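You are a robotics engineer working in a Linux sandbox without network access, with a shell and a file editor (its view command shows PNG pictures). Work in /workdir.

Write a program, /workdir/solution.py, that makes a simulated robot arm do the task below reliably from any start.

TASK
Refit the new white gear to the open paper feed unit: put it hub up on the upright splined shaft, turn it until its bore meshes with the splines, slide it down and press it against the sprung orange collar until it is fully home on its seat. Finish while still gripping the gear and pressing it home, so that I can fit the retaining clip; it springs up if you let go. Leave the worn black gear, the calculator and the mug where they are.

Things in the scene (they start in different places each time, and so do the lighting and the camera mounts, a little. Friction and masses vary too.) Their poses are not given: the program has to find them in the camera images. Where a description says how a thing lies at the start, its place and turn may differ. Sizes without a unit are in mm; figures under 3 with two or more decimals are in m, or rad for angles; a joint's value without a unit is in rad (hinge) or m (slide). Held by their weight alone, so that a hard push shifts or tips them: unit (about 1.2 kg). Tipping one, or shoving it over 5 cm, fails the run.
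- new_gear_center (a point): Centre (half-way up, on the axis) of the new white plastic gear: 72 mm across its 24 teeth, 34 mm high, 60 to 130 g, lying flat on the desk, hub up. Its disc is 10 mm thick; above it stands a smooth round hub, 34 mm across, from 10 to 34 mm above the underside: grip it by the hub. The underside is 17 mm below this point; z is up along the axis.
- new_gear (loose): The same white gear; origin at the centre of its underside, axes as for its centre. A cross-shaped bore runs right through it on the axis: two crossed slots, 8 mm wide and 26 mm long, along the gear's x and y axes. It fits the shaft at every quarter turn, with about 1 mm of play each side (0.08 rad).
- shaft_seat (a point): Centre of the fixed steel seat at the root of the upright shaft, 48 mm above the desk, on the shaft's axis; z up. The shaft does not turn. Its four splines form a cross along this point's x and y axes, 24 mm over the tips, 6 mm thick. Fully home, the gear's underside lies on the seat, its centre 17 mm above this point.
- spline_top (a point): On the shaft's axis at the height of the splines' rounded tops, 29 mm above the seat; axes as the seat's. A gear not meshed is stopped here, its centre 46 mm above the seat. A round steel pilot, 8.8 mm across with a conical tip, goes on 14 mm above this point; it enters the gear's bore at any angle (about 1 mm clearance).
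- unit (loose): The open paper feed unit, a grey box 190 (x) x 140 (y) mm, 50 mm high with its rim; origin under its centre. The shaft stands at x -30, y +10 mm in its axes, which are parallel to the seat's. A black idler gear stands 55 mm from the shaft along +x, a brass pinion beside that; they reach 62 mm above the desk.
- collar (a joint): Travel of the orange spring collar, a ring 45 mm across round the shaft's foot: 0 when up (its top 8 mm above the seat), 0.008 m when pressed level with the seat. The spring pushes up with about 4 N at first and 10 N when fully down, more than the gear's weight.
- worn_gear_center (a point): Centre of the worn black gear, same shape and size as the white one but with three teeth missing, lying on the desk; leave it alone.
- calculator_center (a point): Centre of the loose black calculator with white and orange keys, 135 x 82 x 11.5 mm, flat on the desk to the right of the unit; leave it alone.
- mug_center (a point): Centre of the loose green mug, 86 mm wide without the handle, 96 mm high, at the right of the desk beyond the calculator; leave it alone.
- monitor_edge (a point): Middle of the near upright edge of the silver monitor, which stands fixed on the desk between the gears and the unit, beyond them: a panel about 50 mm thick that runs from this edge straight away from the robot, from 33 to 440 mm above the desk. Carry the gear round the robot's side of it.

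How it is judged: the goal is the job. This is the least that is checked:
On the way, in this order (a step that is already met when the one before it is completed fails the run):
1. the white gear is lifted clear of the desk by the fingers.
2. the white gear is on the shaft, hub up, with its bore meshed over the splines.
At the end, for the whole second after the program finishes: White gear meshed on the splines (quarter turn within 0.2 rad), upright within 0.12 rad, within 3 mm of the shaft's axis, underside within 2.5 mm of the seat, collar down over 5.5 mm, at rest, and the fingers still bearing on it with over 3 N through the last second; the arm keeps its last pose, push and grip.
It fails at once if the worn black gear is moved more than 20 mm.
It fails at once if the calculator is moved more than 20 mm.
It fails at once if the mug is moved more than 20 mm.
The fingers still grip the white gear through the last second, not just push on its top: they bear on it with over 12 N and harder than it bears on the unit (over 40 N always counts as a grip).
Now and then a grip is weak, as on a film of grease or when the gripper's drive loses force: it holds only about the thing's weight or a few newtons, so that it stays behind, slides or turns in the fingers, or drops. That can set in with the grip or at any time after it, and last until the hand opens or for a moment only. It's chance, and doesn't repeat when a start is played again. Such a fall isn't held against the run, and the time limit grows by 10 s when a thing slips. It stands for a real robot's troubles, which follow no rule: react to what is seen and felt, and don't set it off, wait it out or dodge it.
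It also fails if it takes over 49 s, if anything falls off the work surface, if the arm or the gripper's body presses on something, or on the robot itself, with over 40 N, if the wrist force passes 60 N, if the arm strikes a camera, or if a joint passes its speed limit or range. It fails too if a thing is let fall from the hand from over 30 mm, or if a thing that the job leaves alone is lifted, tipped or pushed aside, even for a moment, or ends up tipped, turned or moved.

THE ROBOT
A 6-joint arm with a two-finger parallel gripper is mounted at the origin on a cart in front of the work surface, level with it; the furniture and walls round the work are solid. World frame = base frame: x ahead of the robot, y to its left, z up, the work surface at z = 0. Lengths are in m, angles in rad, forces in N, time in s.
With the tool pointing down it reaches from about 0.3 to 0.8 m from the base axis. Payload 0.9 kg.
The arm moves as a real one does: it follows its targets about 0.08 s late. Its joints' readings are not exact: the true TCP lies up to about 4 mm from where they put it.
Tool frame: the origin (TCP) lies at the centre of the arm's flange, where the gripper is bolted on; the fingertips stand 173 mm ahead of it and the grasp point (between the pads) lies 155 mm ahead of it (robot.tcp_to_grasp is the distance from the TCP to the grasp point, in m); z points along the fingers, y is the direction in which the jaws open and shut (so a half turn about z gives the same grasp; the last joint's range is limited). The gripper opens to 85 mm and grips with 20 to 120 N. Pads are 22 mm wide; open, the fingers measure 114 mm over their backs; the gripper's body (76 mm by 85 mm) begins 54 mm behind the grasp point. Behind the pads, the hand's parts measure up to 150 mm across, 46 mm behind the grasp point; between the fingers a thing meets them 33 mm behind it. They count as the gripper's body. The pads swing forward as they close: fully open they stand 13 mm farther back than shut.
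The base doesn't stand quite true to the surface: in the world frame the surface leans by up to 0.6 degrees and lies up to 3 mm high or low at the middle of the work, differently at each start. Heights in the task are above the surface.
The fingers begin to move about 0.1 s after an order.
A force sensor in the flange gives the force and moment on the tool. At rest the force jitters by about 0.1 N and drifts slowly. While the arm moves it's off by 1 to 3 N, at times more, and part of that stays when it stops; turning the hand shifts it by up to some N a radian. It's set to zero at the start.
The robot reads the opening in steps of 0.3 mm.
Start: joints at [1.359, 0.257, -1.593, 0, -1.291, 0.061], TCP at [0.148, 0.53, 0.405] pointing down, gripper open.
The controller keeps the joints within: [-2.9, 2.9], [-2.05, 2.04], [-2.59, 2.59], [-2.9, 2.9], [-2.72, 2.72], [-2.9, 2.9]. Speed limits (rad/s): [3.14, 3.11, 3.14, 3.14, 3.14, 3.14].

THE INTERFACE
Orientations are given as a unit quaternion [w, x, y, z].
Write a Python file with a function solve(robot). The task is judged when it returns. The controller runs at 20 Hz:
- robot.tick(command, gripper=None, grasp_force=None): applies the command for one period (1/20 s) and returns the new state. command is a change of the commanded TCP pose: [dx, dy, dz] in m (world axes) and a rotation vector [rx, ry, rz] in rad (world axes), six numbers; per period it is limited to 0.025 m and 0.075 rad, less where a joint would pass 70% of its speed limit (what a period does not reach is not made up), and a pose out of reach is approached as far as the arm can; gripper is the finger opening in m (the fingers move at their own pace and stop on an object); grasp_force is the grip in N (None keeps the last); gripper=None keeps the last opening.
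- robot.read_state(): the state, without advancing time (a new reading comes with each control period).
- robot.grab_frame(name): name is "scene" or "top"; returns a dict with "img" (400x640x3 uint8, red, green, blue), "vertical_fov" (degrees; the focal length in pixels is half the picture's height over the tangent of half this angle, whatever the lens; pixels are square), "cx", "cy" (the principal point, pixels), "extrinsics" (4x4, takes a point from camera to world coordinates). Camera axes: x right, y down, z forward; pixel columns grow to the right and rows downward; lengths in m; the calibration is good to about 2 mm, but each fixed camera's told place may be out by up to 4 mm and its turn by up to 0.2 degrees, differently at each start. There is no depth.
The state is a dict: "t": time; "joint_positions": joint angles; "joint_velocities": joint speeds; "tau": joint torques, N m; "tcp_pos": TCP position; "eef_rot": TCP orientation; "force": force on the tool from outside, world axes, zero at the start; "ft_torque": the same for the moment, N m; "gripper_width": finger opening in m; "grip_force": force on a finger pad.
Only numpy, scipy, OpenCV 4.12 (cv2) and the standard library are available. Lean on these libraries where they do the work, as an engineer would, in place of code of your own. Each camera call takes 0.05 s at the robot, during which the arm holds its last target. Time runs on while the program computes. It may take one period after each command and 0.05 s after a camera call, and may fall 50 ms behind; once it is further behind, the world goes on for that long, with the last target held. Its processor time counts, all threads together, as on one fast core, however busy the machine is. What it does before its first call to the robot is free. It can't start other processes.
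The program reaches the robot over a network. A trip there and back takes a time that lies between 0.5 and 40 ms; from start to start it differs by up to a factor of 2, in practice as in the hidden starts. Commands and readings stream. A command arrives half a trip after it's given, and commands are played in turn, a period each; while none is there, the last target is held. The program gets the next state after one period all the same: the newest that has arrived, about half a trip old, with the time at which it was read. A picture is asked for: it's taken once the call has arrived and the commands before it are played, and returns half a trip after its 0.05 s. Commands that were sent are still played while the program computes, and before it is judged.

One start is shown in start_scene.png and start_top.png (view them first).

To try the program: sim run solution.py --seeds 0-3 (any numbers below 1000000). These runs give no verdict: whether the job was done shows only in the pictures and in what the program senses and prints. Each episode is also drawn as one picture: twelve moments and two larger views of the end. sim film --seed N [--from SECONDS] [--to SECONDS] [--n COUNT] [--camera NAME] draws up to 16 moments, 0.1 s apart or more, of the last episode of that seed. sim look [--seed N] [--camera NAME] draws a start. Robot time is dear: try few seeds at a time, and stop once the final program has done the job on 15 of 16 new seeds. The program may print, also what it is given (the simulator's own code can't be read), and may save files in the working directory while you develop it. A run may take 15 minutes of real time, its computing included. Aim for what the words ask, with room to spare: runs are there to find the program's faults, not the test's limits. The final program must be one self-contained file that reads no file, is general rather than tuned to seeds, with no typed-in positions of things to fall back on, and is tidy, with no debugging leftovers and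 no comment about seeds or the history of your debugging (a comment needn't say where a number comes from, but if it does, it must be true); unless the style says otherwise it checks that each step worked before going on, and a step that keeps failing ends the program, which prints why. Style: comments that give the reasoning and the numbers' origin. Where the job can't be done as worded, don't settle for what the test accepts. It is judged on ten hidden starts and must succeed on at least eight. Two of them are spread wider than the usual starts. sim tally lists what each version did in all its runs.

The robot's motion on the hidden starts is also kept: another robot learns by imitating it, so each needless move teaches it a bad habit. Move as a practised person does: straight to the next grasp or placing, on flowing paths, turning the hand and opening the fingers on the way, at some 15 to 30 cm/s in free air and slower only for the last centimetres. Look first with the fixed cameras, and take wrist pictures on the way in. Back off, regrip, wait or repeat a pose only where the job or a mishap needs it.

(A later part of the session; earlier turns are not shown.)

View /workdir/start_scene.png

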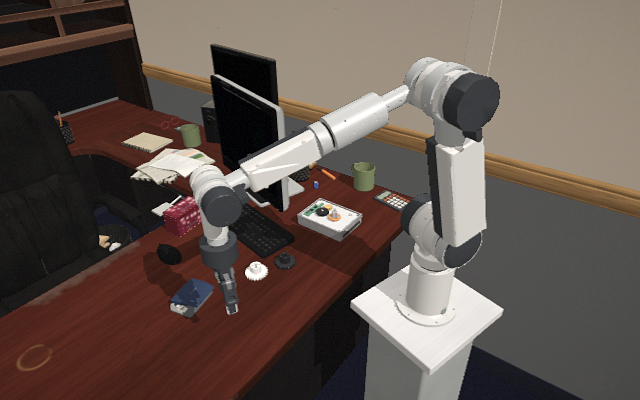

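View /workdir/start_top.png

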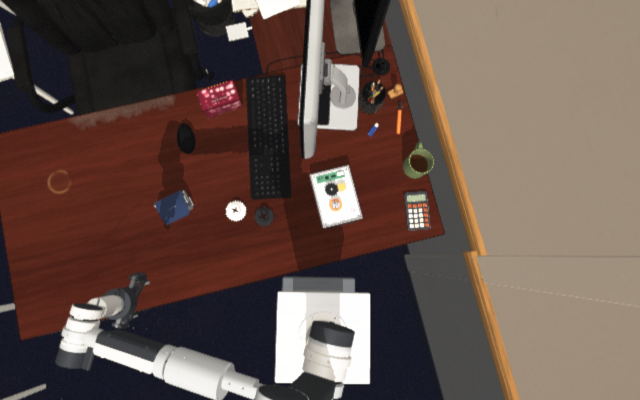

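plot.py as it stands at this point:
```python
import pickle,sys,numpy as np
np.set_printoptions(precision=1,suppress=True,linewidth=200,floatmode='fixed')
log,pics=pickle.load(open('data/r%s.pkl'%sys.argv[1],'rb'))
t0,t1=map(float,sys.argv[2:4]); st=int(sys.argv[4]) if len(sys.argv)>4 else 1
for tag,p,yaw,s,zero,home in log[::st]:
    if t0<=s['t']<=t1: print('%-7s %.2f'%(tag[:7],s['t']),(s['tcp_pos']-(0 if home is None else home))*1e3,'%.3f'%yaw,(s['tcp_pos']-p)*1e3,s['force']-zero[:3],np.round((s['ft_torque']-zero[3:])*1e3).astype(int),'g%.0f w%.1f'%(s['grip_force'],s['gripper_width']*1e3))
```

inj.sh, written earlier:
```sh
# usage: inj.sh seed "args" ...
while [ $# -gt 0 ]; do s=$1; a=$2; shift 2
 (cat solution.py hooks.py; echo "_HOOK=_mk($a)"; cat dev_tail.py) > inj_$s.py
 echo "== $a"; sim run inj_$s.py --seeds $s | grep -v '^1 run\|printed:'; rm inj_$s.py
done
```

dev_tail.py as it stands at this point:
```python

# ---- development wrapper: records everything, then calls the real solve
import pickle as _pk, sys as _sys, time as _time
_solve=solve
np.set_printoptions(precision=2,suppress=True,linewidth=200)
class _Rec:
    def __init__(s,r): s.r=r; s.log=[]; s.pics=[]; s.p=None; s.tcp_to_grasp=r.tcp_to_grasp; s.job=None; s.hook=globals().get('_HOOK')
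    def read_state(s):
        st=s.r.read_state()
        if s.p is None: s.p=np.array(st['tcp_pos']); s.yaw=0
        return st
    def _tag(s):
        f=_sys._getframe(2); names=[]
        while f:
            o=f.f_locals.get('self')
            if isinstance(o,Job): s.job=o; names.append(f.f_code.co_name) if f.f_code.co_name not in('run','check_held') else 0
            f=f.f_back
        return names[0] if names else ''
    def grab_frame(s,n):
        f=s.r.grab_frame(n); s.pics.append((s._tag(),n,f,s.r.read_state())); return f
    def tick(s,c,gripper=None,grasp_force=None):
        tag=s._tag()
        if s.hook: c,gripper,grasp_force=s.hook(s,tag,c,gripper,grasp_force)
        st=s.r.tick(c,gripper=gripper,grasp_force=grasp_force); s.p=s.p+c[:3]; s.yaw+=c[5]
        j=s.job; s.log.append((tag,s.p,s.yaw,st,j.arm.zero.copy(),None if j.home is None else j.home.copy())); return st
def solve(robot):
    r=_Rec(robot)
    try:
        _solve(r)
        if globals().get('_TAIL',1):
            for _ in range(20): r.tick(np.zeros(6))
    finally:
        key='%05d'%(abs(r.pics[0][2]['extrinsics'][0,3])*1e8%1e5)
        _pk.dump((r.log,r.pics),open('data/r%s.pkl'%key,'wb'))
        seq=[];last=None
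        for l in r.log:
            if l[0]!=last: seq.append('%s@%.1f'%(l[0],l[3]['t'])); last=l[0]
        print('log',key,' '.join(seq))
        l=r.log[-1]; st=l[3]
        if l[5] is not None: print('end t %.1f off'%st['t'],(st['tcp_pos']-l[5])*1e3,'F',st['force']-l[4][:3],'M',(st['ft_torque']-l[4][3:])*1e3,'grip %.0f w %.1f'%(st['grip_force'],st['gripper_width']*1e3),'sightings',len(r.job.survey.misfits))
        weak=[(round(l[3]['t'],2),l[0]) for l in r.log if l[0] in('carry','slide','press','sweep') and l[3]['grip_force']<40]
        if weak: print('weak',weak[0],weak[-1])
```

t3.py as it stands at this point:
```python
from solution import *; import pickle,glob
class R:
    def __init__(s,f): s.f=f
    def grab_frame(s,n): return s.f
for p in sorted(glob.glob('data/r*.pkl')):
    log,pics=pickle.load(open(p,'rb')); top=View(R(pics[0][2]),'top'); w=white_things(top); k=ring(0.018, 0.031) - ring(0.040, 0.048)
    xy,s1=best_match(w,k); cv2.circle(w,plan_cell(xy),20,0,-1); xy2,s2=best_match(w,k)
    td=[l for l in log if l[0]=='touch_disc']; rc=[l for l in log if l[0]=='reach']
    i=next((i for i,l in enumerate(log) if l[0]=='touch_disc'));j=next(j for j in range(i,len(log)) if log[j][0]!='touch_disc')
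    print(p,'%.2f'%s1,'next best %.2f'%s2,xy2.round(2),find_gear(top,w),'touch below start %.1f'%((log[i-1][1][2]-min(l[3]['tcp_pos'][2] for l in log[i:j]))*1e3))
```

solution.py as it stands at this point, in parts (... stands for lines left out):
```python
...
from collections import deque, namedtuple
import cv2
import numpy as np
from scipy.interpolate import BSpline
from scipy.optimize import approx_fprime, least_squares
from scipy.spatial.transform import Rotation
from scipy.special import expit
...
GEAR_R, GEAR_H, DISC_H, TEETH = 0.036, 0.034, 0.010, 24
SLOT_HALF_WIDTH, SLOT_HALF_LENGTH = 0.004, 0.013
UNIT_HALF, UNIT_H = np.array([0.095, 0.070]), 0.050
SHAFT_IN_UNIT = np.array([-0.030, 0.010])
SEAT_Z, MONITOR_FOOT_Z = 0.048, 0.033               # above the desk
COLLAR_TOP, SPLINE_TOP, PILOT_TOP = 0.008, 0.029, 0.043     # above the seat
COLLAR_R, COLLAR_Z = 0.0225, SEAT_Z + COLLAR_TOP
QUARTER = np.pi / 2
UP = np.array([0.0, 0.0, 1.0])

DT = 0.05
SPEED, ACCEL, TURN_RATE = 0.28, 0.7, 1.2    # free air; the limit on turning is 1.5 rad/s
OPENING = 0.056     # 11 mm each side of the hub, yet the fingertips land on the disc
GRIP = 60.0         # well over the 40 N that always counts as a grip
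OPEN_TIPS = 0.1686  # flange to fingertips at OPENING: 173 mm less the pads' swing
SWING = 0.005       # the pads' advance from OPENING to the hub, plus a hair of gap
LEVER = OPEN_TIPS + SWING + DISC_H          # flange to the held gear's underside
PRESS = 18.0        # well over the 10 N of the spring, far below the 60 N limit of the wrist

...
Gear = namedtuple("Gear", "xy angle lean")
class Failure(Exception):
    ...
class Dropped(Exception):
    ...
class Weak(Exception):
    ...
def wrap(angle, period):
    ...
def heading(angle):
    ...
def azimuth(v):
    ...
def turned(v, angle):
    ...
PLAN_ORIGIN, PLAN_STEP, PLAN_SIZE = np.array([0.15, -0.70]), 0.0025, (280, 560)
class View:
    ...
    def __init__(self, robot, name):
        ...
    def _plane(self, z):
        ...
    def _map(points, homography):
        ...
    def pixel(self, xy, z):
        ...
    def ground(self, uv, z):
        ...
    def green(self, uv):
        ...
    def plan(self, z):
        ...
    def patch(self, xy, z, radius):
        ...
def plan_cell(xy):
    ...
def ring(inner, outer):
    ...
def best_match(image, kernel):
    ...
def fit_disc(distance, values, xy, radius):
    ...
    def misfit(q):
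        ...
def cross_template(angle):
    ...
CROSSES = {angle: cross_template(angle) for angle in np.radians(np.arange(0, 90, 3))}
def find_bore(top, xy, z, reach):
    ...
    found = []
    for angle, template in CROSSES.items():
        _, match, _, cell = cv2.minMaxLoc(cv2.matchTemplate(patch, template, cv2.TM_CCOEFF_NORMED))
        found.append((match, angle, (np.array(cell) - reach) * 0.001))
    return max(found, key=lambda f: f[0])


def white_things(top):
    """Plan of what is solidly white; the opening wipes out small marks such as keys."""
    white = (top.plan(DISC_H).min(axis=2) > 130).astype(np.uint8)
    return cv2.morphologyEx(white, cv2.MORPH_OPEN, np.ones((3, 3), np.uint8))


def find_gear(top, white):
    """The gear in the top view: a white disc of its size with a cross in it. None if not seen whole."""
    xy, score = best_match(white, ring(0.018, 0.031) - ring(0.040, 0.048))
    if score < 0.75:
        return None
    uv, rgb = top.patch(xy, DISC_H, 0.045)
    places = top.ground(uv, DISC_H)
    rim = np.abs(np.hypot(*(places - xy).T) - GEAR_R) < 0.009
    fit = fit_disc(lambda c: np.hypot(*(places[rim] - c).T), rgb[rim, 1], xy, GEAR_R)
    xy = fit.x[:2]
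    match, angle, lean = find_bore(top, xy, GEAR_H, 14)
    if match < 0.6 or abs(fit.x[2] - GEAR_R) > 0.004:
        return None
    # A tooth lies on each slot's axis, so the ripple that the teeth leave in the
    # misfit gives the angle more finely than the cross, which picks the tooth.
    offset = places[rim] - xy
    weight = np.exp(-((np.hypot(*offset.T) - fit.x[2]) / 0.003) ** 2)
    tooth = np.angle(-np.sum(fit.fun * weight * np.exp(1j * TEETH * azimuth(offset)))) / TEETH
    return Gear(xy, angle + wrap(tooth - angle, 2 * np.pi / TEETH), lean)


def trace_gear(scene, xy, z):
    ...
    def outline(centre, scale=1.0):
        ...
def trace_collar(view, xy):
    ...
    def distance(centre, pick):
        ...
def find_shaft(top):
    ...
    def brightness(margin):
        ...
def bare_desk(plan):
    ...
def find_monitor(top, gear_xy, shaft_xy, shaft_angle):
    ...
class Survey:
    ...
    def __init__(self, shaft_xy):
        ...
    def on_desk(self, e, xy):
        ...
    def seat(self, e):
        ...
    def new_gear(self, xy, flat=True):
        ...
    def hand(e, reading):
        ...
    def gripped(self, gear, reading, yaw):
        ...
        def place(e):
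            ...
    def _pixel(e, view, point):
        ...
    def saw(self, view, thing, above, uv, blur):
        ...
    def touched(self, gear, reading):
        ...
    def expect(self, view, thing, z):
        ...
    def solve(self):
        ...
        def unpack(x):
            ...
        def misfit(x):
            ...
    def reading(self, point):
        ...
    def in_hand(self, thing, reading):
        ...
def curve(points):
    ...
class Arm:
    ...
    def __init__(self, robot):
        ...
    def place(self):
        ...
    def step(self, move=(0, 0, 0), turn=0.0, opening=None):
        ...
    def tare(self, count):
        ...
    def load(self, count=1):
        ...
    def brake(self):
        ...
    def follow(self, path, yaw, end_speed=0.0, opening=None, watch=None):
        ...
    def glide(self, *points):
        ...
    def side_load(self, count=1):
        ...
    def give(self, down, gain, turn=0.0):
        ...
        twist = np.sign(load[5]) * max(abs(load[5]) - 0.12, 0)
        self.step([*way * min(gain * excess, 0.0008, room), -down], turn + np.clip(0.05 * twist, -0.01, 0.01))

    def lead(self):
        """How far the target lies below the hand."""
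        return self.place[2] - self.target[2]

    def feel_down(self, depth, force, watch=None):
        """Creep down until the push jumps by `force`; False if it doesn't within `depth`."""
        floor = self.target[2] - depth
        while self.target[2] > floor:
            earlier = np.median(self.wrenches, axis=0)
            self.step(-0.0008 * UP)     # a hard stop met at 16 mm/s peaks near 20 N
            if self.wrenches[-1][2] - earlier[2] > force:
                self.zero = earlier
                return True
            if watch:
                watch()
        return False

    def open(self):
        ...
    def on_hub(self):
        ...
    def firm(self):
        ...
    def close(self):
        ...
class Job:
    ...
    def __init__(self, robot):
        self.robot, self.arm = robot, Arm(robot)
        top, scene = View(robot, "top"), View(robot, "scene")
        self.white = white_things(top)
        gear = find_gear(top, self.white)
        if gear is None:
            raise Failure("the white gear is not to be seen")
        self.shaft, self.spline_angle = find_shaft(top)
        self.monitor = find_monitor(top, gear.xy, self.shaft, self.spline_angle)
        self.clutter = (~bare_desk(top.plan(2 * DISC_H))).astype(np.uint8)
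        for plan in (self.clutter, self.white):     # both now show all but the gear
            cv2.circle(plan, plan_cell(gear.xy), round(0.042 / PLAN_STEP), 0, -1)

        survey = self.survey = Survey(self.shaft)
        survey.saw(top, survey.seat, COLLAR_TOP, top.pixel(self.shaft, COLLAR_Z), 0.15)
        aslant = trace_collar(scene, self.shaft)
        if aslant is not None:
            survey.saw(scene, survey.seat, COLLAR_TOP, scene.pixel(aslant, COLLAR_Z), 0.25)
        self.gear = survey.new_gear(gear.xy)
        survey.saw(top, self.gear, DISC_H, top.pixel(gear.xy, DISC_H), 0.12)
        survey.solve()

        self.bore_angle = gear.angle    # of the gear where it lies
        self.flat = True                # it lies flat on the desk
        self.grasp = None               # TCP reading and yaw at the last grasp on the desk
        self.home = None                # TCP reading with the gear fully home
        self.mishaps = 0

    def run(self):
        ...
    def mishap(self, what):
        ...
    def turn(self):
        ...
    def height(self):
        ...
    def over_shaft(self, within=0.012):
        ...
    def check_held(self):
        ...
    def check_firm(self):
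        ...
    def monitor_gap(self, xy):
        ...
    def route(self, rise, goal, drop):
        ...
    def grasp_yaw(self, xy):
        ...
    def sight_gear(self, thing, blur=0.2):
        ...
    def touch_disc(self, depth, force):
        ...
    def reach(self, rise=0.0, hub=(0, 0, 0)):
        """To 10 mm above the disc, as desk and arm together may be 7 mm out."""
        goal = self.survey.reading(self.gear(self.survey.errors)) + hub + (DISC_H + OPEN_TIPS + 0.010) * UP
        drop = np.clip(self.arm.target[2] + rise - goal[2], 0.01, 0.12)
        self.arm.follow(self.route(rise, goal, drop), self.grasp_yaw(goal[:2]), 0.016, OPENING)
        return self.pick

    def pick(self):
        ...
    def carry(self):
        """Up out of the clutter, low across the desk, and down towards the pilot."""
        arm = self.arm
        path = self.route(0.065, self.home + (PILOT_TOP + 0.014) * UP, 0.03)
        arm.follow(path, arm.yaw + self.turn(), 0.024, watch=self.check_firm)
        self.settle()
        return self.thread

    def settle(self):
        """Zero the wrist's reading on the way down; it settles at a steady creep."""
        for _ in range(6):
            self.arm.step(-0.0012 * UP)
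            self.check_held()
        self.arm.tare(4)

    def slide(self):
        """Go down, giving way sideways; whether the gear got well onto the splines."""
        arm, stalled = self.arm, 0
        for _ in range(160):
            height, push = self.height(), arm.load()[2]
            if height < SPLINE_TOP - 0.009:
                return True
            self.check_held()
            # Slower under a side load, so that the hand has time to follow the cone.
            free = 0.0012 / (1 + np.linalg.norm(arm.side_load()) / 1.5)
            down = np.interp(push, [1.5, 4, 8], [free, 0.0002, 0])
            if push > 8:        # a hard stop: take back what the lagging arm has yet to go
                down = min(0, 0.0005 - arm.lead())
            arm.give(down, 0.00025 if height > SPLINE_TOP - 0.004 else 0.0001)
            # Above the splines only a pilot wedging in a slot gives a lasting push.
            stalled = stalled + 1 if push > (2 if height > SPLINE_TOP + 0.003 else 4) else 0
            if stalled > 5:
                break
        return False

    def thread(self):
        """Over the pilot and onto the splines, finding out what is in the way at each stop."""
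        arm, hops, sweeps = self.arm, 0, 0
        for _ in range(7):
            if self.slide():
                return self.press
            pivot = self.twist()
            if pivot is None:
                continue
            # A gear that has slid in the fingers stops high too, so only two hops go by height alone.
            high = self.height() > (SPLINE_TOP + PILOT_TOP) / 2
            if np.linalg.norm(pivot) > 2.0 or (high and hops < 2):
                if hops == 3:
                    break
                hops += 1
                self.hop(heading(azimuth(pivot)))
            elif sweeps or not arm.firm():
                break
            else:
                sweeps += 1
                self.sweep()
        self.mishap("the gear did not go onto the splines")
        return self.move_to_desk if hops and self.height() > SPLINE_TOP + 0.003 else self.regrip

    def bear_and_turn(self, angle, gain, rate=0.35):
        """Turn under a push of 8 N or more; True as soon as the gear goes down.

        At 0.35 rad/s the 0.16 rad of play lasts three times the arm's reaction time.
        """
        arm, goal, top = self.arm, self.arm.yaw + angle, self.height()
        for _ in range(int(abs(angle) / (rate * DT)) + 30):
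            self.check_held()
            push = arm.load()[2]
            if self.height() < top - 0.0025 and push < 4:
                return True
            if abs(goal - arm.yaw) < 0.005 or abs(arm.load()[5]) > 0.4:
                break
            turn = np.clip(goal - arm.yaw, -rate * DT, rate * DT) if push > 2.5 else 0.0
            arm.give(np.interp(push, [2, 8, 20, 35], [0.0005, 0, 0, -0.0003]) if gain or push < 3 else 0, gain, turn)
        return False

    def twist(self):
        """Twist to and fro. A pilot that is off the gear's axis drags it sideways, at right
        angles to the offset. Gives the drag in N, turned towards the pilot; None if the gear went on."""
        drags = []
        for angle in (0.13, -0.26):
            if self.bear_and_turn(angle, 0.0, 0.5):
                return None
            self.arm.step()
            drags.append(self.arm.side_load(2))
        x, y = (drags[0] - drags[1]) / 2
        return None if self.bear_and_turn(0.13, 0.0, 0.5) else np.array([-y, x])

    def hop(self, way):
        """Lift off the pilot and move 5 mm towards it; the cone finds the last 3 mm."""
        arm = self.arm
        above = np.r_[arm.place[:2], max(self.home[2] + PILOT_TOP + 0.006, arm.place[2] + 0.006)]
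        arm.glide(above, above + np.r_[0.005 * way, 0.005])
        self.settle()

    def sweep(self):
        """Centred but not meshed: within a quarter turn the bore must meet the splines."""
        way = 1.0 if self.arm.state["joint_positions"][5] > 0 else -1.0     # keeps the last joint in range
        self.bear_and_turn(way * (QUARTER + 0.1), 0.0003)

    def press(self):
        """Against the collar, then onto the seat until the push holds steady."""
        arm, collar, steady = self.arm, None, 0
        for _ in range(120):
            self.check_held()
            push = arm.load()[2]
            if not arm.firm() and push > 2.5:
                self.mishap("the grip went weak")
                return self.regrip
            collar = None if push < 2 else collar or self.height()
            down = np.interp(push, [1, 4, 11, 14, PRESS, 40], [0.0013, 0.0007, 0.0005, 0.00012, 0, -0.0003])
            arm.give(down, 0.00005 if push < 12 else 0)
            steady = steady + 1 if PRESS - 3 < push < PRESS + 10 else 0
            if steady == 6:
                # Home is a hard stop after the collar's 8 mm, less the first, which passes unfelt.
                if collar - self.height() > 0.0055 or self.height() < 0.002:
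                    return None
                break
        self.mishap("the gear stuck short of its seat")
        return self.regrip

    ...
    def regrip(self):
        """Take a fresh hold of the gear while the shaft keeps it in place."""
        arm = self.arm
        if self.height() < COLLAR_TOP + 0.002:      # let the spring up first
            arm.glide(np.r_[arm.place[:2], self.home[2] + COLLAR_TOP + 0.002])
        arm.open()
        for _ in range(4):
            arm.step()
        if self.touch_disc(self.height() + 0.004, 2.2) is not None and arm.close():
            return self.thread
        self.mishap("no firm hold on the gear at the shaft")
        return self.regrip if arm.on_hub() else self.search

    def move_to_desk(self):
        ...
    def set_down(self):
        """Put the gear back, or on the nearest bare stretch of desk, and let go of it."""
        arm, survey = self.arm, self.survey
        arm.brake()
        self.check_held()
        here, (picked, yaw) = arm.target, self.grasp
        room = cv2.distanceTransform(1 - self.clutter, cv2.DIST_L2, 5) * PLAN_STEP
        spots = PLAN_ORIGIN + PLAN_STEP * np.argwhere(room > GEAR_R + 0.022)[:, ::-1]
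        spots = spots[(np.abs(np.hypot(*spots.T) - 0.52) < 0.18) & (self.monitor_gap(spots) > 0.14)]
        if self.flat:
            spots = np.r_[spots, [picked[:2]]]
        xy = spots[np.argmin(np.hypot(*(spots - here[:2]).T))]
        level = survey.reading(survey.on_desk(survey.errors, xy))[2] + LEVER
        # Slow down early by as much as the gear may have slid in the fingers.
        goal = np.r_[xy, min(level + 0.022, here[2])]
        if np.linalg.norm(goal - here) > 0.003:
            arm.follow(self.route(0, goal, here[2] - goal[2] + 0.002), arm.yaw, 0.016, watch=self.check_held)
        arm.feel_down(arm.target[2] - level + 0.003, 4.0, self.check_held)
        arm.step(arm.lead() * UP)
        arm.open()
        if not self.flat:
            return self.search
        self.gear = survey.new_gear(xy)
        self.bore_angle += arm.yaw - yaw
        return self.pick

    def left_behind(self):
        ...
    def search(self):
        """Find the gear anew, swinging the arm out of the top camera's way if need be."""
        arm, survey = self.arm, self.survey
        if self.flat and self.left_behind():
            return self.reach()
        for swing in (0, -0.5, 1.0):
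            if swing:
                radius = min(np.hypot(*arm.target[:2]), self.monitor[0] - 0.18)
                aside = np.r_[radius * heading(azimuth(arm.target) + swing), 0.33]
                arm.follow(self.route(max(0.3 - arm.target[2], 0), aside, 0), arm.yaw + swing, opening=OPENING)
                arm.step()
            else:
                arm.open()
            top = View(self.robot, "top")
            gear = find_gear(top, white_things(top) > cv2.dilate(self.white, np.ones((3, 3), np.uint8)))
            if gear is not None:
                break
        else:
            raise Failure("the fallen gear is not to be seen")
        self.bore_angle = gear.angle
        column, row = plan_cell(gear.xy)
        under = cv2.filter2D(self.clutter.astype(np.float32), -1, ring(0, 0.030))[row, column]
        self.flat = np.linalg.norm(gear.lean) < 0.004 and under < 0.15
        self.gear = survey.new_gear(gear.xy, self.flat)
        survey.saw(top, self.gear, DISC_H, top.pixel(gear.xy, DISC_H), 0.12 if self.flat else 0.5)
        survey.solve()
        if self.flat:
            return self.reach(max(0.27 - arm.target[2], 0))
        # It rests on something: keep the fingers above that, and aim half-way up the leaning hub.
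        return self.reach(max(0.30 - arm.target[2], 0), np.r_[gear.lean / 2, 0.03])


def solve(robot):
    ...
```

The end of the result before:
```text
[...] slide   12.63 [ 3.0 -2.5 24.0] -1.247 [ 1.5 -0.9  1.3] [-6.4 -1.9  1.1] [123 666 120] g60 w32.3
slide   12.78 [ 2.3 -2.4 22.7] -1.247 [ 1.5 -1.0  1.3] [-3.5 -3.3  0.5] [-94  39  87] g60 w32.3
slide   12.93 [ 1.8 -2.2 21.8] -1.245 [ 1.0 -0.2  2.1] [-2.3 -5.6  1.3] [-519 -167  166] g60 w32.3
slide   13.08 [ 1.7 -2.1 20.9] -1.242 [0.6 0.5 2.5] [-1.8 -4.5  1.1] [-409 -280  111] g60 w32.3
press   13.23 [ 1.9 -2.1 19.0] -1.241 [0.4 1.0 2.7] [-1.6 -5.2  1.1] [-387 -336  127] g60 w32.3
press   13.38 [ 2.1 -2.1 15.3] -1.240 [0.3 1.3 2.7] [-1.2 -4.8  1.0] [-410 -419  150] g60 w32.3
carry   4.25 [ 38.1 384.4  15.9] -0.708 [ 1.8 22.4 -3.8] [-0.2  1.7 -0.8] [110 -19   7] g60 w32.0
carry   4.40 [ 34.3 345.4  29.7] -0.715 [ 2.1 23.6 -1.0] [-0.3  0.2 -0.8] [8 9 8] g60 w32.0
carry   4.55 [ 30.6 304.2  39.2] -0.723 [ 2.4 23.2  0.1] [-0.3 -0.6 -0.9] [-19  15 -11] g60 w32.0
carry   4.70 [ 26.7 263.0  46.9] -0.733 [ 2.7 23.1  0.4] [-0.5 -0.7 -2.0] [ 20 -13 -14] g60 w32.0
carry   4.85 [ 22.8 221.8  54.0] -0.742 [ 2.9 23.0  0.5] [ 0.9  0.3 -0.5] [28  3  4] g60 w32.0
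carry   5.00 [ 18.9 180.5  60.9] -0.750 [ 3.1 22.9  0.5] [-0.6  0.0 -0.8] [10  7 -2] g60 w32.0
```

```bash
cd /workdir; python3 - <<'E'
s=open('solution.py').read()
def between(a,b,new):
    global s
    i=s.index(a); j=s.index(b,i) if b else len(s); s=s[:i]+new+s[j:]
def rep(a,b):
    global s
    assert s.count(a)==1,(a,s.count(a)); s=s.replace(a,b)
between("def white_things(","    uv, rgb = top.patch(xy, DISC_H",'''def whiteness(top):
    return top.plan(DISC_H).min(axis=2)


def find_gear(top, white):
    """The gear in the top view: the whitest disc of its size, with a cross in it. None if not seen whole."""
    xy, contrast = best_match(white, ring(0.018, 0.031) - ring(0.040, 0.048))
    if contrast < 70:
        return None
''')
rep("""    if match < 0.6 or abs(fit.x[2] - GEAR_R) > 0.004:
""","""    ragged = np.sqrt(np.mean(fit.fun ** 2)) / fit.x[4]
    if globals().get('DBG'): print(xy,contrast,match,fit.x[2],ragged)
    if match < 0.6 or abs(fit.x[2] - GEAR_R) > 0.004 or ragged > 0.22:
""")
rep("self.white = white_things(top)","self.white = whiteness(top)")
rep("find_gear(top, white_things(top) > cv2.dilate(self.white, np.ones((3, 3), np.uint8)))","find_gear(top, np.maximum(whiteness(top) - self.white, 0))")
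between("    def bear_and_turn(","    def press(self)",'''    def twist(self):
        """Twist to and fro. A pilot that is off the gear's axis drags it sideways, at right
        angles to the offset. Gives the drag in N, turned to point at the pilot."""
        arm, drags = self.arm, []
        for turn, periods in ((0.025, 4), (-0.025, 8)):
            for _ in range(periods):
                arm.step(turn=turn)
            arm.step()
            self.check_held()
            drags.append(arm.side_load(2))
        x, y = (drags[0] - drags[1]) / 2
        for _ in range(4):
            arm.step(turn=0.025)
        return np.array([-y, x])

    def hop(self, way):
        """Move 5 mm towards the pilot; the cone finds the last 3 mm. Lift clear of it
        first, or the unit, which slides at some 4 N, is dragged along."""
        arm = self.arm
        arm.glide(np.r_[arm.place[:2], self.home[2] + max(PILOT_TOP, self.height()) + 0.009])
        arm.glide(arm.target + np.r_[0.005 * way, 0])
        self.home[:2] = arm.target[:2]
        self.settle()

    def sweep(self):
        """Centred but not meshed: turn under a push until the gear goes down, a quarter turn at most."""
        arm, top = self.arm, self.height()
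        way = 1.0 if arm.state["joint_positions"][5] > 0 else -1.0      # keeps the last joint in range
        first_yaw = arm.yaw
        for _ in range(130):
            self.check_held()
            load, sunk = arm.load(), top - self.height()
            if sunk > 0.003 or abs(arm.yaw - first_yaw) > QUARTER + 0.1 or abs(load[5]) > 0.4:
                return
            # At 0.35 rad/s the 0.16 rad of play lasts three times the arm's reaction time.
            blocked = load[2] > (3 if sunk < 0.0005 else 9)
            down = np.interp(load[2], [2, 10, 20, 35], [0.0005, 0, 0, -0.0003])
            arm.give(down, 0.0003, way * 0.35 * DT * blocked)

''')
rep("""            pivot = self.twist()
            if pivot is None:
                continue
""","""            pivot = self.twist()
            if arm.load(2)[2] < 1.5:        # the twist has freed it
                continue
""")
between("    def settle(self)","    def slide(self)",'''    def settle(self):
        """Zero the wrist's reading on the way down; it settles at a steady creep."""
        if not self.arm.feel_down(0.007, 5.0, self.check_held, 0.024):
            self.arm.tare(4)

''')
rep("""    def feel_down(self, depth, force, watch=None):
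        \"\"\"Creep down until the push jumps by `force`; False if it doesn't within `depth`.\"\"\"""","""    def feel_down(self, depth, force, watch=None, speed=CREEP):
        \"\"\"Creep down until the push jumps by `force`; False if it doesn't within `depth`.\"\"\"""")
rep("            self.step(-0.0008 * UP)     # a hard stop met at 16 mm/s peaks near 20 N\n","            self.step(-speed * DT * UP)\n")
rep("OPENING = 0.056 ","CREEP = 0.016       # a hard stop met at this speed peaks near 20 N\nOPENING = 0.056 ")
s=s.replace("self.grasp_yaw(goal[:2]), 0.016,","self.grasp_yaw(goal[:2]), CREEP,").replace("arm.yaw, 0.016, watch","arm.yaw, CREEP, watch")
rep("""        if self.height() < COLLAR_TOP + 0.002:      # let the spring up first
            arm.glide(np.r_[arm.place[:2], self.home[2] + COLLAR_TOP + 0.002])
        arm.open()
""","""        if self.height() < COLLAR_TOP + 0.002:      # let the spring up first
            arm.glide(np.r_[arm.place[:2], self.home[2] + COLLAR_TOP + 0.002])
        arm.open()
        if self.height() > PILOT_TOP + 0.008:       # it fell before the hand was quite there
            arm.glide(self.home + (PILOT_TOP + 0.002) * UP)
""")
rep("""To 10 mm above the disc""","""To 9 mm above the disc""");rep("OPEN_TIPS + 0.010)","OPEN_TIPS + 0.009)")
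open('solution.py','w').write(s)
t=open('dev_tail.py').read()
t=t.replace("s.p=s.p+c[:3];","st=dict(st,grip_force=10.0) if grasp_force==20 else st; s.p=s.p+c[:3];").replace("f_code.co_name not in('run','check_held')","f_code.co_name not in('run','check_held','settle')")
open('dev_tail.py','w').write(t)
t=open('t2.py').read().replace("white_things","whiteness");open('t2.py','w').write(t)
E
cat > t3.py <<'E'
import solution; from solution import *; import pickle,glob
solution.DBG=1; np.set_printoptions(precision=3,legacy='1.25')
class R:
    def __init__(s,f): s.f=f
    def grab_frame(s,n): return s.f
for p in sorted(glob.glob('data/r*.pkl')):
    log,pics=pickle.load(open(p,'rb')); top=View(R(pics[0][2]),'top'); w=whiteness(top)
    g=find_gear(top,w); cv2.circle(w,plan_cell(g.xy),20,0,-1); print('    2nd',end=' '); print('   ',find_gear(top,w))
E
python3 t3.py; sh inj.sh 8 "'aim',6,5,0" 10 "'weak','carry',22" 0 "'drop','carry',22" 1 "'drop','carry',31"
```

```text
[0.581 0.411] 218.65554809570312 0.8735256195068359 0.03492711395477606 0.07103438904663631
    2nd [ 0.42 -0.29] 113.08799743652344 0.9081254005432129 0.035746311431231866 0.7204588992122393
    None
[0.499 0.368] 221.13514709472656 0.7988843321800232 0.03539843210565369 0.0756512499647609
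    2nd [ 0.544 -0.169] 112.04497528076172 0.613555908203125 0.04485753989454673 0.26722076802077954
    None
[0.369 0.265] 225.50250244140625 0.9123685359954834 0.034959709158134775 0.07286664811277739
    2nd [ 0.511 -0.117] 111.80764770507812 0.6061475276947021 0.04463313267166184 0.2764154904793424
    None
[0.435 0.257] 211.8318328857422 0.8867087960243225 0.03473430139201047 0.07324094923443515
    2nd [ 0.402 -0.338] 104.15385437011719 0.8943100571632385 0.0350551548899984 0.7826533700259075
    None
[0.442 0.34 ] 223.52391052246094 0.8858602643013 0.03491869365932896 0.07024175628235678
    2nd [ 0.444 -0.011] 114.80879974365234 0.5457727909088135 0.04601385554168737 0.24567676633509739
    None
[0.362 0.241] 224.1634063720703 0.8969627022743225 0.03502145730075051 0.06707614084037658
    2nd [ 0.408 -0.294] 118.38772583007812 0.8813586831092834 0.03534617246666269 0.7046402916826157
    None
[0.458 0.334] 215.83216857910156 0.8302820324897766 0.03582616059990232 0.06875276420920748
    2nd [ 0.515 -0.058] 116.31956481933594 0.3574630916118622 0.044807009738120386 0.23467203672172315
    None
[0.398 0.389] 207.10520935058594 0.894409716129303 0.03475975102949483 0.09407649013634566
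    2nd [ 0.414 -0.105] 110.05195617675781 0.44781211018562317 0.04411118451784527 0.24926720021954327
    None
[0.588 0.422] 217.7357635498047 0.7958653569221497 0.03581206166567316 0.07522229120089707
    2nd [ 0.505 -0.07 ] 113.14328002929688 0.48058459162712097 0.04124270808752848 0.3174215858120968
    None
[0.483 0.396] 215.14349365234375 0.8670877814292908 0.03545463047669015 0.07816109263793075
    2nd [ 0.442 -0.068] 111.6501235961914 0.5999130010604858 0.04764118372768144 0.2539892270984968
    None
[0.561 0.352] 222.64389038085938 0.9053477048873901 0.03565521396118029 0.07321939212603745
    2nd [ 0.398 -0.293] 115.25215911865234 0.8582130670547485 0.03504438849559116 0.6662327358752383
    None
[0.495 0.337] 214.7086639404297 0.799889862537384 0.03568185890795703 0.06524709841482312
    2nd [ 0.521 -0.142] 102.31936645507812 0.5329879522323608 0.043521157661612714 0.29022741314962874
    None
== 'aim',6,5,0
seed 8: ran (18.47 s, 0.06 s of it while the program computed)
  peaks (forces smoothed over 0.04 s; joint_speed as a share of its limit): {'wrist_N': 25.39, 'joint_speed': 0.32}
    The gear is home and held there.
    log 35225 reach@0.2 touch_disc@2.2 pick@3.2 carry@3.6 slide@6.0 twist@7.2 hop@8.1 slide@8.9 twist@10.1 slide@11.0 twist@11.5 hop@12.4 slide@13.3 press@14.8 @16.2
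    end t 17.2 off [-2.31  0.69 -0.06] F [-4.58  1.83 26.12] M [494.43 987.32 -35.33] grip 63 w 32.0 sightings 6
seed 8 drawn, picture: /workdir/pics/film_31_8.png
== 'weak','carry',22
seed 10: ran (15.72 s, 0.06 s of it while the program computed)
  peaks (forces smoothed over 0.04 s; joint_speed as a share of its limit): {'wrist_N': 31.61, 'joint_speed': 0.19}
    4.7 s: the grip went weak
    The gear is home and held there.
    log 86836 reach@0.2 touch_disc@2.4 pick@3.3 carry@3.7 set_down@4.8 touch_disc@7.8 pick@8.4 carry@8.8 slide@10.5 press@12.0 @13.5
    end t 14.4 off [ 0.11 -0.13 -1.09] F [-4.03  2.36 23.09] M [516.83 851.26  -8.05] grip 62 w 32.0 sightings 9
    weak (4.72, 'carry') (4.72, 'carry')
seed 10 drawn, picture: /workdir/pics/film_32_10.png
== 'drop','carry',22
seed 0: ran (26.93 s, 0.06 s of it while the program computed)
  peaks (forces smoothed over 0.04 s; joint_speed as a share of its limit): {'wrist_N': 24.33, 'joint_speed': 0.26}
    4.8 s: the grip went weak
    5.0 s: the gear slipped out of the fingers
    The gear is home and held there.
    log 75640 reach@0.2 touch_disc@2.6 pick@3.2 carry@3.6 set_down@4.8 @5.1 search@5.2 reach@7.2 touch_disc@9.4 pick@10.9 move_to_desk@11.3 set_down@11.8 search@14.6 reach@16.6 touch_disc@18.5 pick@19.3 carry@19.7 slide@21.8 press@23.3 @24.7
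    end t 25.6 off [-0.11  0.15 -0.05] F [-4.97 -1.34 24.76] M [-192.02 1062.39   -9.71] grip 64 w 31.7 sightings 11
    weak (4.77, 'carry') (4.77, 'carry')
seed 0 drawn, picture: /workdir/pics/film_33_0.png
== 'drop','carry',31
seed 1: ran (18.22 s, 0.06 s of it while the program computed)
  peaks (forces smoothed over 0.04 s; joint_speed as a share of its limit): {'wrist_N': 23.69, 'joint_speed': 0.45}
    5.3 s: the grip went weak
    5.6 s: the gear slipped out of the fingers
    The gear is home and held there.
    log 78114 reach@0.2 touch_disc@2.3 pick@3.3 carry@3.7 set_down@5.4 @5.6 search@5.7 reach@7.6 touch_disc@10.3 pick@11.1 carry@11.5 slide@13.1 press@14.6 @16.0
    end t 16.9 off [ 0.06 -0.16 -0.44] F [-4.86  2.23 23.76] M [ 298.21 1015.08  -14.19] grip 63 w 31.4 sightings 10
    weak (5.32, 'carry') (5.32, 'carry')
seed 1 drawn, picture: /workdir/pics/film_34_1.png
```

View /workdir/pics/film_33_0.png

View /workdir/pics/film_34_1.png

```bash
cd /workdir; python3 plot.py 35225 8.0 13.5 3; python3 plot.py 86836 4.6 8.4 3
```

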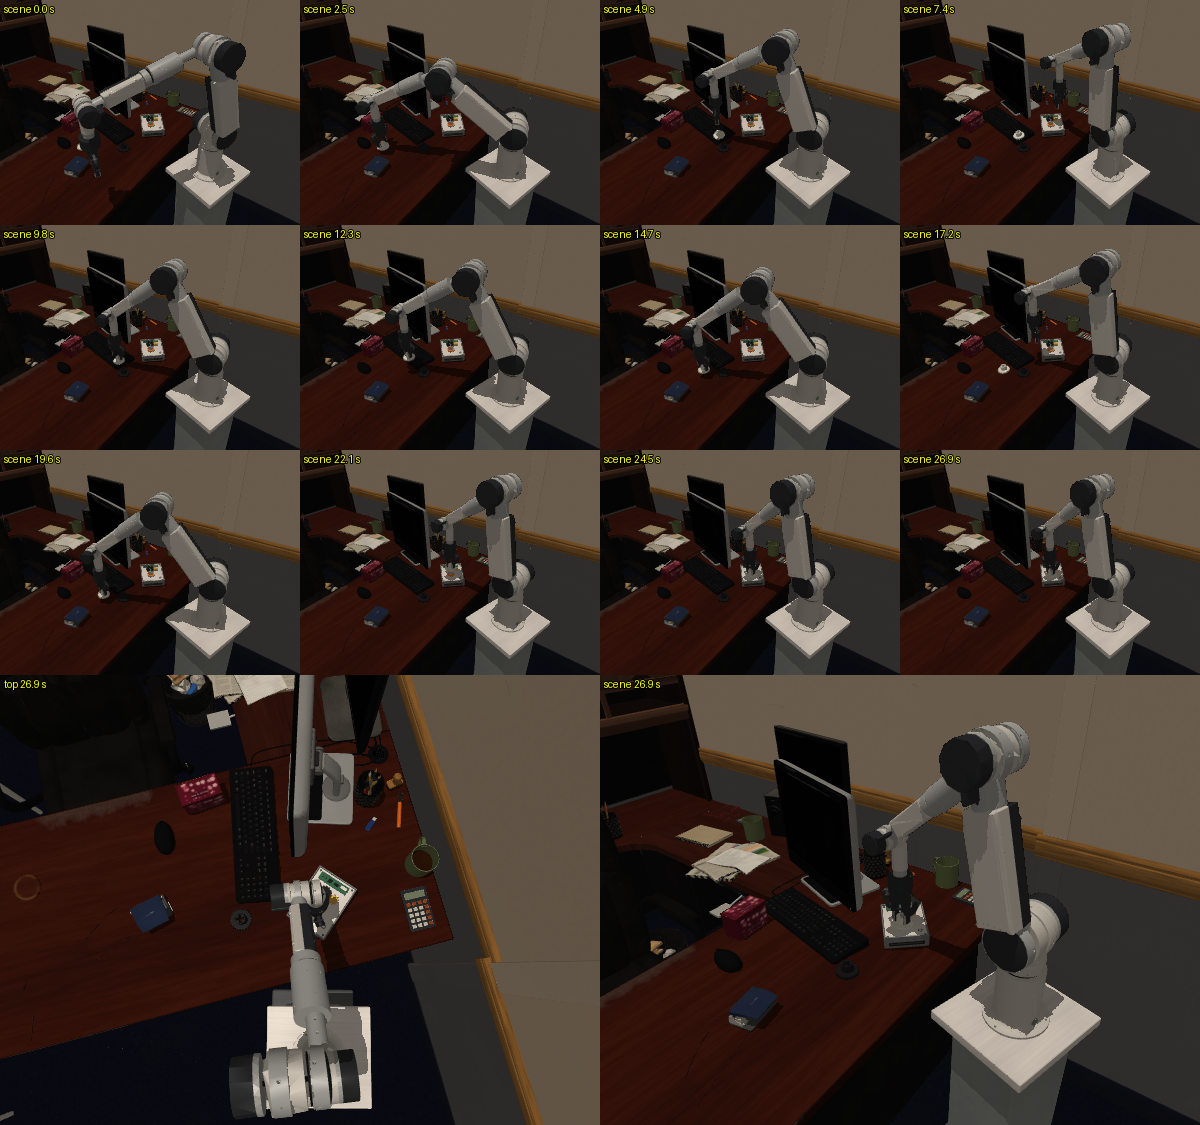

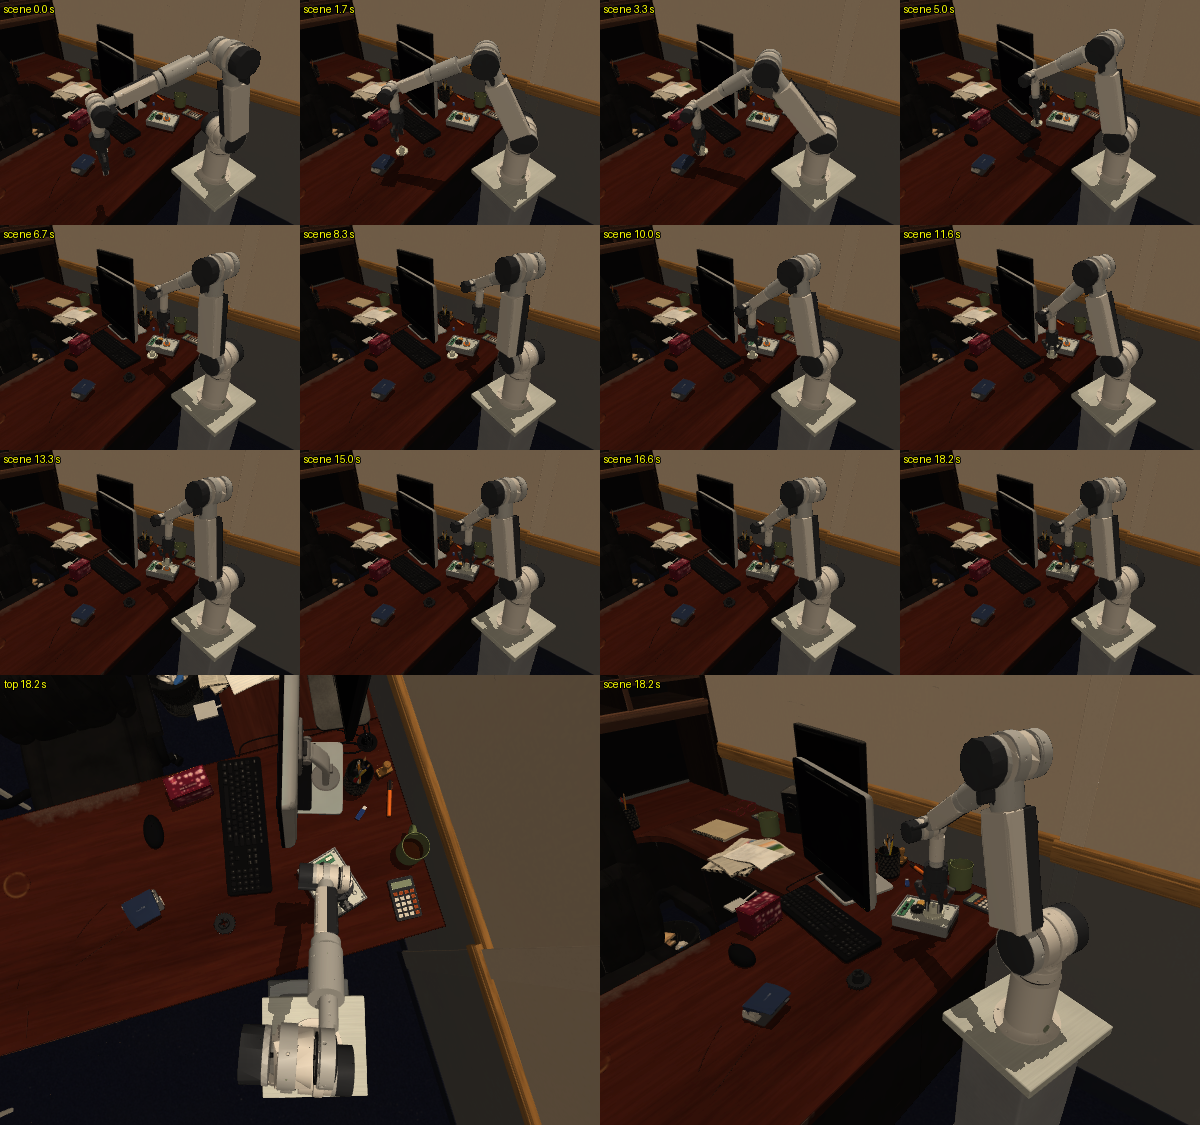

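```text
hop     8.12 [ 0.1 -0.5 32.1] -0.287 [ 0.1  0.5 -2.9] [0.5 2.9 0.4] [ 596 -206  -29] g60 w32.0
hop     8.27 [-2.0 -0.2 37.8] -0.287 [ -2.0   0.4 -10.9] [ 0.2 -1.6 -1.7] [-318  -82   18] g60 w32.0
hop     8.42 [-0.4 -0.4 51.4] -0.287 [ 0.1  0.2 -0.6] [0.4 0.3 0.2] [ 20 -41  13] g60 w32.0
hop     8.57 [-1.6 -0.9 53.6] -0.287 [3.1 1.1 1.6] [-0.2 -0.1 -0.4] [ -7 -22 -11] g60 w32.0
hop     8.72 [ 0.3  0.4 52.3] -0.287 [0.3 0.4 3.9] [ 0.3  0.3 -0.2] [ 9  9 -6] g60 w32.0
hop     8.87 [ 0.2  0.3 49.3] -0.287 [0.2 0.3 4.5] [ 0.4  0.8 -0.1] [ -1 -29   4] g60 w32.0
slide   9.02 [ 0.1  0.2 44.5] -0.287 [0.1 0.2 3.1] [ 0.3 -0.7  0.3] [13 -4  3] g60 w32.0
slide   9.17 [ 0.0  0.2 40.5] -0.287 [0.0 0.2 2.5] [-0.6  1.0  1.7] [319 114   3] g60 w32.0
slide   9.32 [-0.5  0.3 37.9] -0.287 [ 0.1 -1.6  0.9] [-1.1  3.9  4.0] [871 232 -29] g60 w32.0
slide   9.47 [-1.0  1.5 36.6] -0.287 [-0.0 -1.6  1.2] [-0.3 -3.9  0.3] [-754  -53    1] g60 w32.0
slide   9.62 [-0.8  1.8 35.9] -0.287 [0.0 0.8 1.5] [ 0.1 -2.5  1.6] [-408  -77    9] g60 w32.0
slide   9.77 [-0.6  1.5 34.3] -0.287 [0.1 1.5 1.3] [0.2 1.0 2.7] [296   0  -3] g60 w32.0
slide   9.92 [-0.6  1.4 33.0] -0.287 [ 0.5 -0.0  1.0] [-0.9  2.5  3.4] [520 168  -7] g60 w32.0
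twist   10.07 [-1.0  1.5 32.1] -0.262 [ 0.3 -0.9  0.7] [0.2 0.6 4.0] [ 172 -127   -8] g60 w32.0
twist   10.22 [-1.3  1.5 31.8] -0.187 [ 0.0 -0.8  0.4] [0.3 3.6 2.6] [881 -19 -32] g60 w31.7
twist   10.37 [-1.4  1.6 31.7] -0.237 [-0.1 -0.8  0.3] [1.3 1.2 1.7] [ 401 -133   -5] g60 w32.0
twist   10.52 [-1.3  1.5 31.8] -0.312 [ 0.0 -0.8  0.3] [ 1.4 -3.2  0.2] [-541 -283   42] g60 w32.0
twist   10.67 [-1.3  1.5 31.7] -0.387 [ 0.1 -0.8  0.3] [ 1.4 -1.9  0.6] [-519 -332   33] g60 w32.0
twist   10.82 [-1.3  1.5 31.7] -0.337 [ 0.0 -0.8  0.3] [ 0.1 -1.2  0.7] [-209 -149    0] g60 w32.0
slide   10.97 [-1.3  1.8 31.6] -0.287 [ 0.1 -1.0  0.6] [-1.1  1.4  2.1] [371  45 -38] g60 w32.0
slide   11.12 [-1.3  2.2 31.5] -0.287 [0.0 0.3 1.5] [-0.3 -3.8  3.8] [-719   94   14] g60 w32.0
slide   11.27 [-1.2  2.1 30.8] -0.287 [0.4 1.9 1.3] [-0.1  1.9  4.8] [314  22 -20] g61 w32.0
slide   11.42 [-1.3  1.9 30.0] -0.287 [0.4 0.0 1.0] [0.0 2.5 4.9] [533 -23 -16] g61 w32.0
twist   11.57 [-1.6  2.0 29.6] -0.237 [ 0.1 -0.4  0.8] [1.1 2.4 4.6] [ 574 -183   -4] g60 w32.0
twist   11.72 [-1.9  2.1 29.3] -0.187 [-0.2 -0.3  0.5] [0.2 3.6 3.7] [866 -15 -30] g60 w32.0
twist   11.87 [-1.9  2.1 29.3] -0.262 [-0.2 -0.3  0.4] [ 0.9 -0.2  1.9] [ 122 -188   23] g60 w32.0
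twist   12.02 [-1.7  2.0 29.3] -0.337 [-0.1 -0.4  0.5] [ 1.9 -3.2  0.1] [-504 -355   34] g60 w32.0
twist   12.17 [-1.7  2.0 29.3] -0.387 [-0.0 -0.4  0.5] [ 0.6 -2.6  0.5] [-528 -325   37] g60 w32.0
twist   12.32 [-1.8  2.1 29.2] -0.312 [-0.1 -0.4  0.4] [-1.0  2.3  2.0] [365  78 -25] g60 w31.7
hop     12.47 [-1.9  2.1 29.2] -0.287 [-0.2 -0.3 -2.5] [1.0 2.7 1.1] [ 654 -193  -30] g60 w31.7
hop     12.62 [-4.1  2.4 33.6] -0.287 [ -2.3   0.2 -11.8] [-0.8 -2.8 -2.3] [-489    9   21] g60 w31.7
hop     12.77 [-2.4  2.2 49.6] -0.287 [-0.7  0.1 -2.4] [-0.2 -0.0  0.8] [-18 -27   4] g60 w31.7
hop     12.92 [-2.4  2.2 53.3] -0.287 [3.7 1.0 1.3] [ 0.4 -0.1 -0.7] [-14 -45 -12] g60 w31.7
hop     13.07 [ 1.0  1.3 53.0] -0.287 [1.0 1.3 3.4] [ 0.4 -0.6 -0.6] [-14  -1  -1] g60 w31.7
hop     13.22 [ 0.4  0.9 50.7] -0.287 [0.4 0.9 4.7] [-0.4 -0.3 -0.4] [ 2 -7 14] g60 w31.7
slide   13.37 [ 0.2  0.5 46.0] -0.287 [0.2 0.5 3.5] [-0.3 -0.3  0.6] [ 2 -2 12] g60 w31.7
carry   4.67 [ 25.4 249.3  49.3] -0.736 [ 2.8 23.1  0.4] [-0.5 -0.8 -1.8] [ 21  -8 -11] g59 w32.0
set_dow 4.82 [ 21.8 211.0  56.1] -0.739 [ 1.9 11.6  2.7] [ 0.5 -1.6 -0.8] [-129   14    5] g10 w32.0
set_dow 4.97 [ 20.5 196.9  57.3] -0.739 [1.0 2.2 3.1] [ 0.0 -0.4 -1.3] [-46 -11   3] g10 w32.0
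set_dow 5.12 [ 17.5 195.1  55.1] -0.739 [5.5 2.1 0.6] [ 0.4  0.0 -2.0] [ 37 -76   8] g10 w32.0
set_dow 5.27 [  2.1 190.0  54.2] -0.739 [11.8  1.9  0.4] [ 0.8 -0.2 -1.5] [ 42 -40  22] g10 w32.0
set_dow 5.42 [-19.4 185.0  50.9] -0.739 [5.4 0.3 9.5] [ 0.0 -0.1 -1.3] [-25  74  25] g10 w32.0
set_dow 5.57 [-27.4 183.4  31.7] -0.739 [ 1.2 -0.5 21.1] [-0.6  0.1  0.1] [-3 22  2] g10 w32.0
set_dow 5.72 [-28.8 183.0  -0.2] -0.739 [-0.0 -0.9 14.4] [-0.0 -0.3 -2.0] [ 3 17  8] g10 w32.0
set_dow 5.87 [-28.9 183.0 -19.0] -0.739 [-0.1 -0.9  5.6] [ 0.4  0.1 -2.6] [11  0  8] g10 w32.0
set_dow 6.02 [-28.6 183.5 -23.9] -0.739 [ 0.2 -0.3  3.0] [ 0.1  0.2 -1.1] [ 7  2 18] g10 w32.0
set_dow 6.17 [-28.5 183.9 -26.5] -0.739 [0.3 0.0 2.9] [ 0.2 -0.4 -1.3] [ 9 -9 19] g10 w32.0
set_dow 6.32 [-28.7 183.9 -29.6] -0.739 [0.1 0.1 2.2] [ 0.3 -0.2 -1.6] [  0 -12  -3] g10 w32.0
set_dow 6.47 [-28.7 184.0 -32.3] -0.739 [0.1 0.1 1.8] [-0.3  0.1 -0.7] [-15   3  -2] g10 w32.0
set_dow 6.62 [-28.8 184.0 -34.9] -0.739 [0.0 0.1 1.7] [-0.1 -0.1 -0.9] [22  5  2] g10 w32.0
set_dow 6.77 [-28.8 184.0 -37.3] -0.739 [0.0 0.1 1.7] [-0.0 -0.3 -0.9] [-24 -26  -8] g10 w32.0
set_dow 6.92 [-28.8 183.9 -39.7] -0.739 [0.0 0.1 1.7] [ 0.3 -0.1 -1.1] [ 5 -8 -8] g10 w32.0
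set_dow 7.07 [-28.8 183.9 -42.1] -0.739 [0.0 0.1 1.7] [ 0.1  0.0 -1.2] [  9 -12 -12] g10 w32.0
set_dow 7.22 [-28.8 183.9 -44.5] -0.739 [0.0 0.1 1.7] [ 0.2 -0.3 -1.7] [26 20 11] g10 w32.0
set_dow 7.37 [-28.8 184.0 -46.9] -0.739 [0.0 0.1 1.7] [-0.1 -0.1 -0.9] [  0 -14 -25] g10 w32.0
set_dow 7.52 [-28.7 184.0 -47.2] -0.739 [ 0.1  0.1 -0.0] [-6.0 -0.2 32.9] [  54 1243   22] g66 w32.0
set_dow 7.67 [-28.8 183.9 -47.5] -0.739 [-0.0  0.1 -0.2] [0.1 0.5 1.5] [  2 -28   2] g0 w45.1
touch_d 7.82 [-28.8 183.9 -47.5] -0.739 [-0.0  0.1  0.5] [-0.1  0.2  1.2] [-10   4  -7] g0 w56.1
touch_d 7.97 [-28.6 184.0 -48.0] -0.739 [0.2 0.2 2.4] [-0.0 -0.1  1.3] [ -6  -1 -14] g0 w56.1
touch_d 8.12 [-28.7 184.0 -50.7] -0.739 [0.1 0.1 2.1] [-0.4  0.6  1.5] [ 14  -5 -10] g0 w56.1
touch_d 8.27 [-28.9 184.0 -50.2] -0.739 [-0.1  0.1 -4.1] [-0.8  0.6 -1.1] [-15  70   6] g0 w56.1
```

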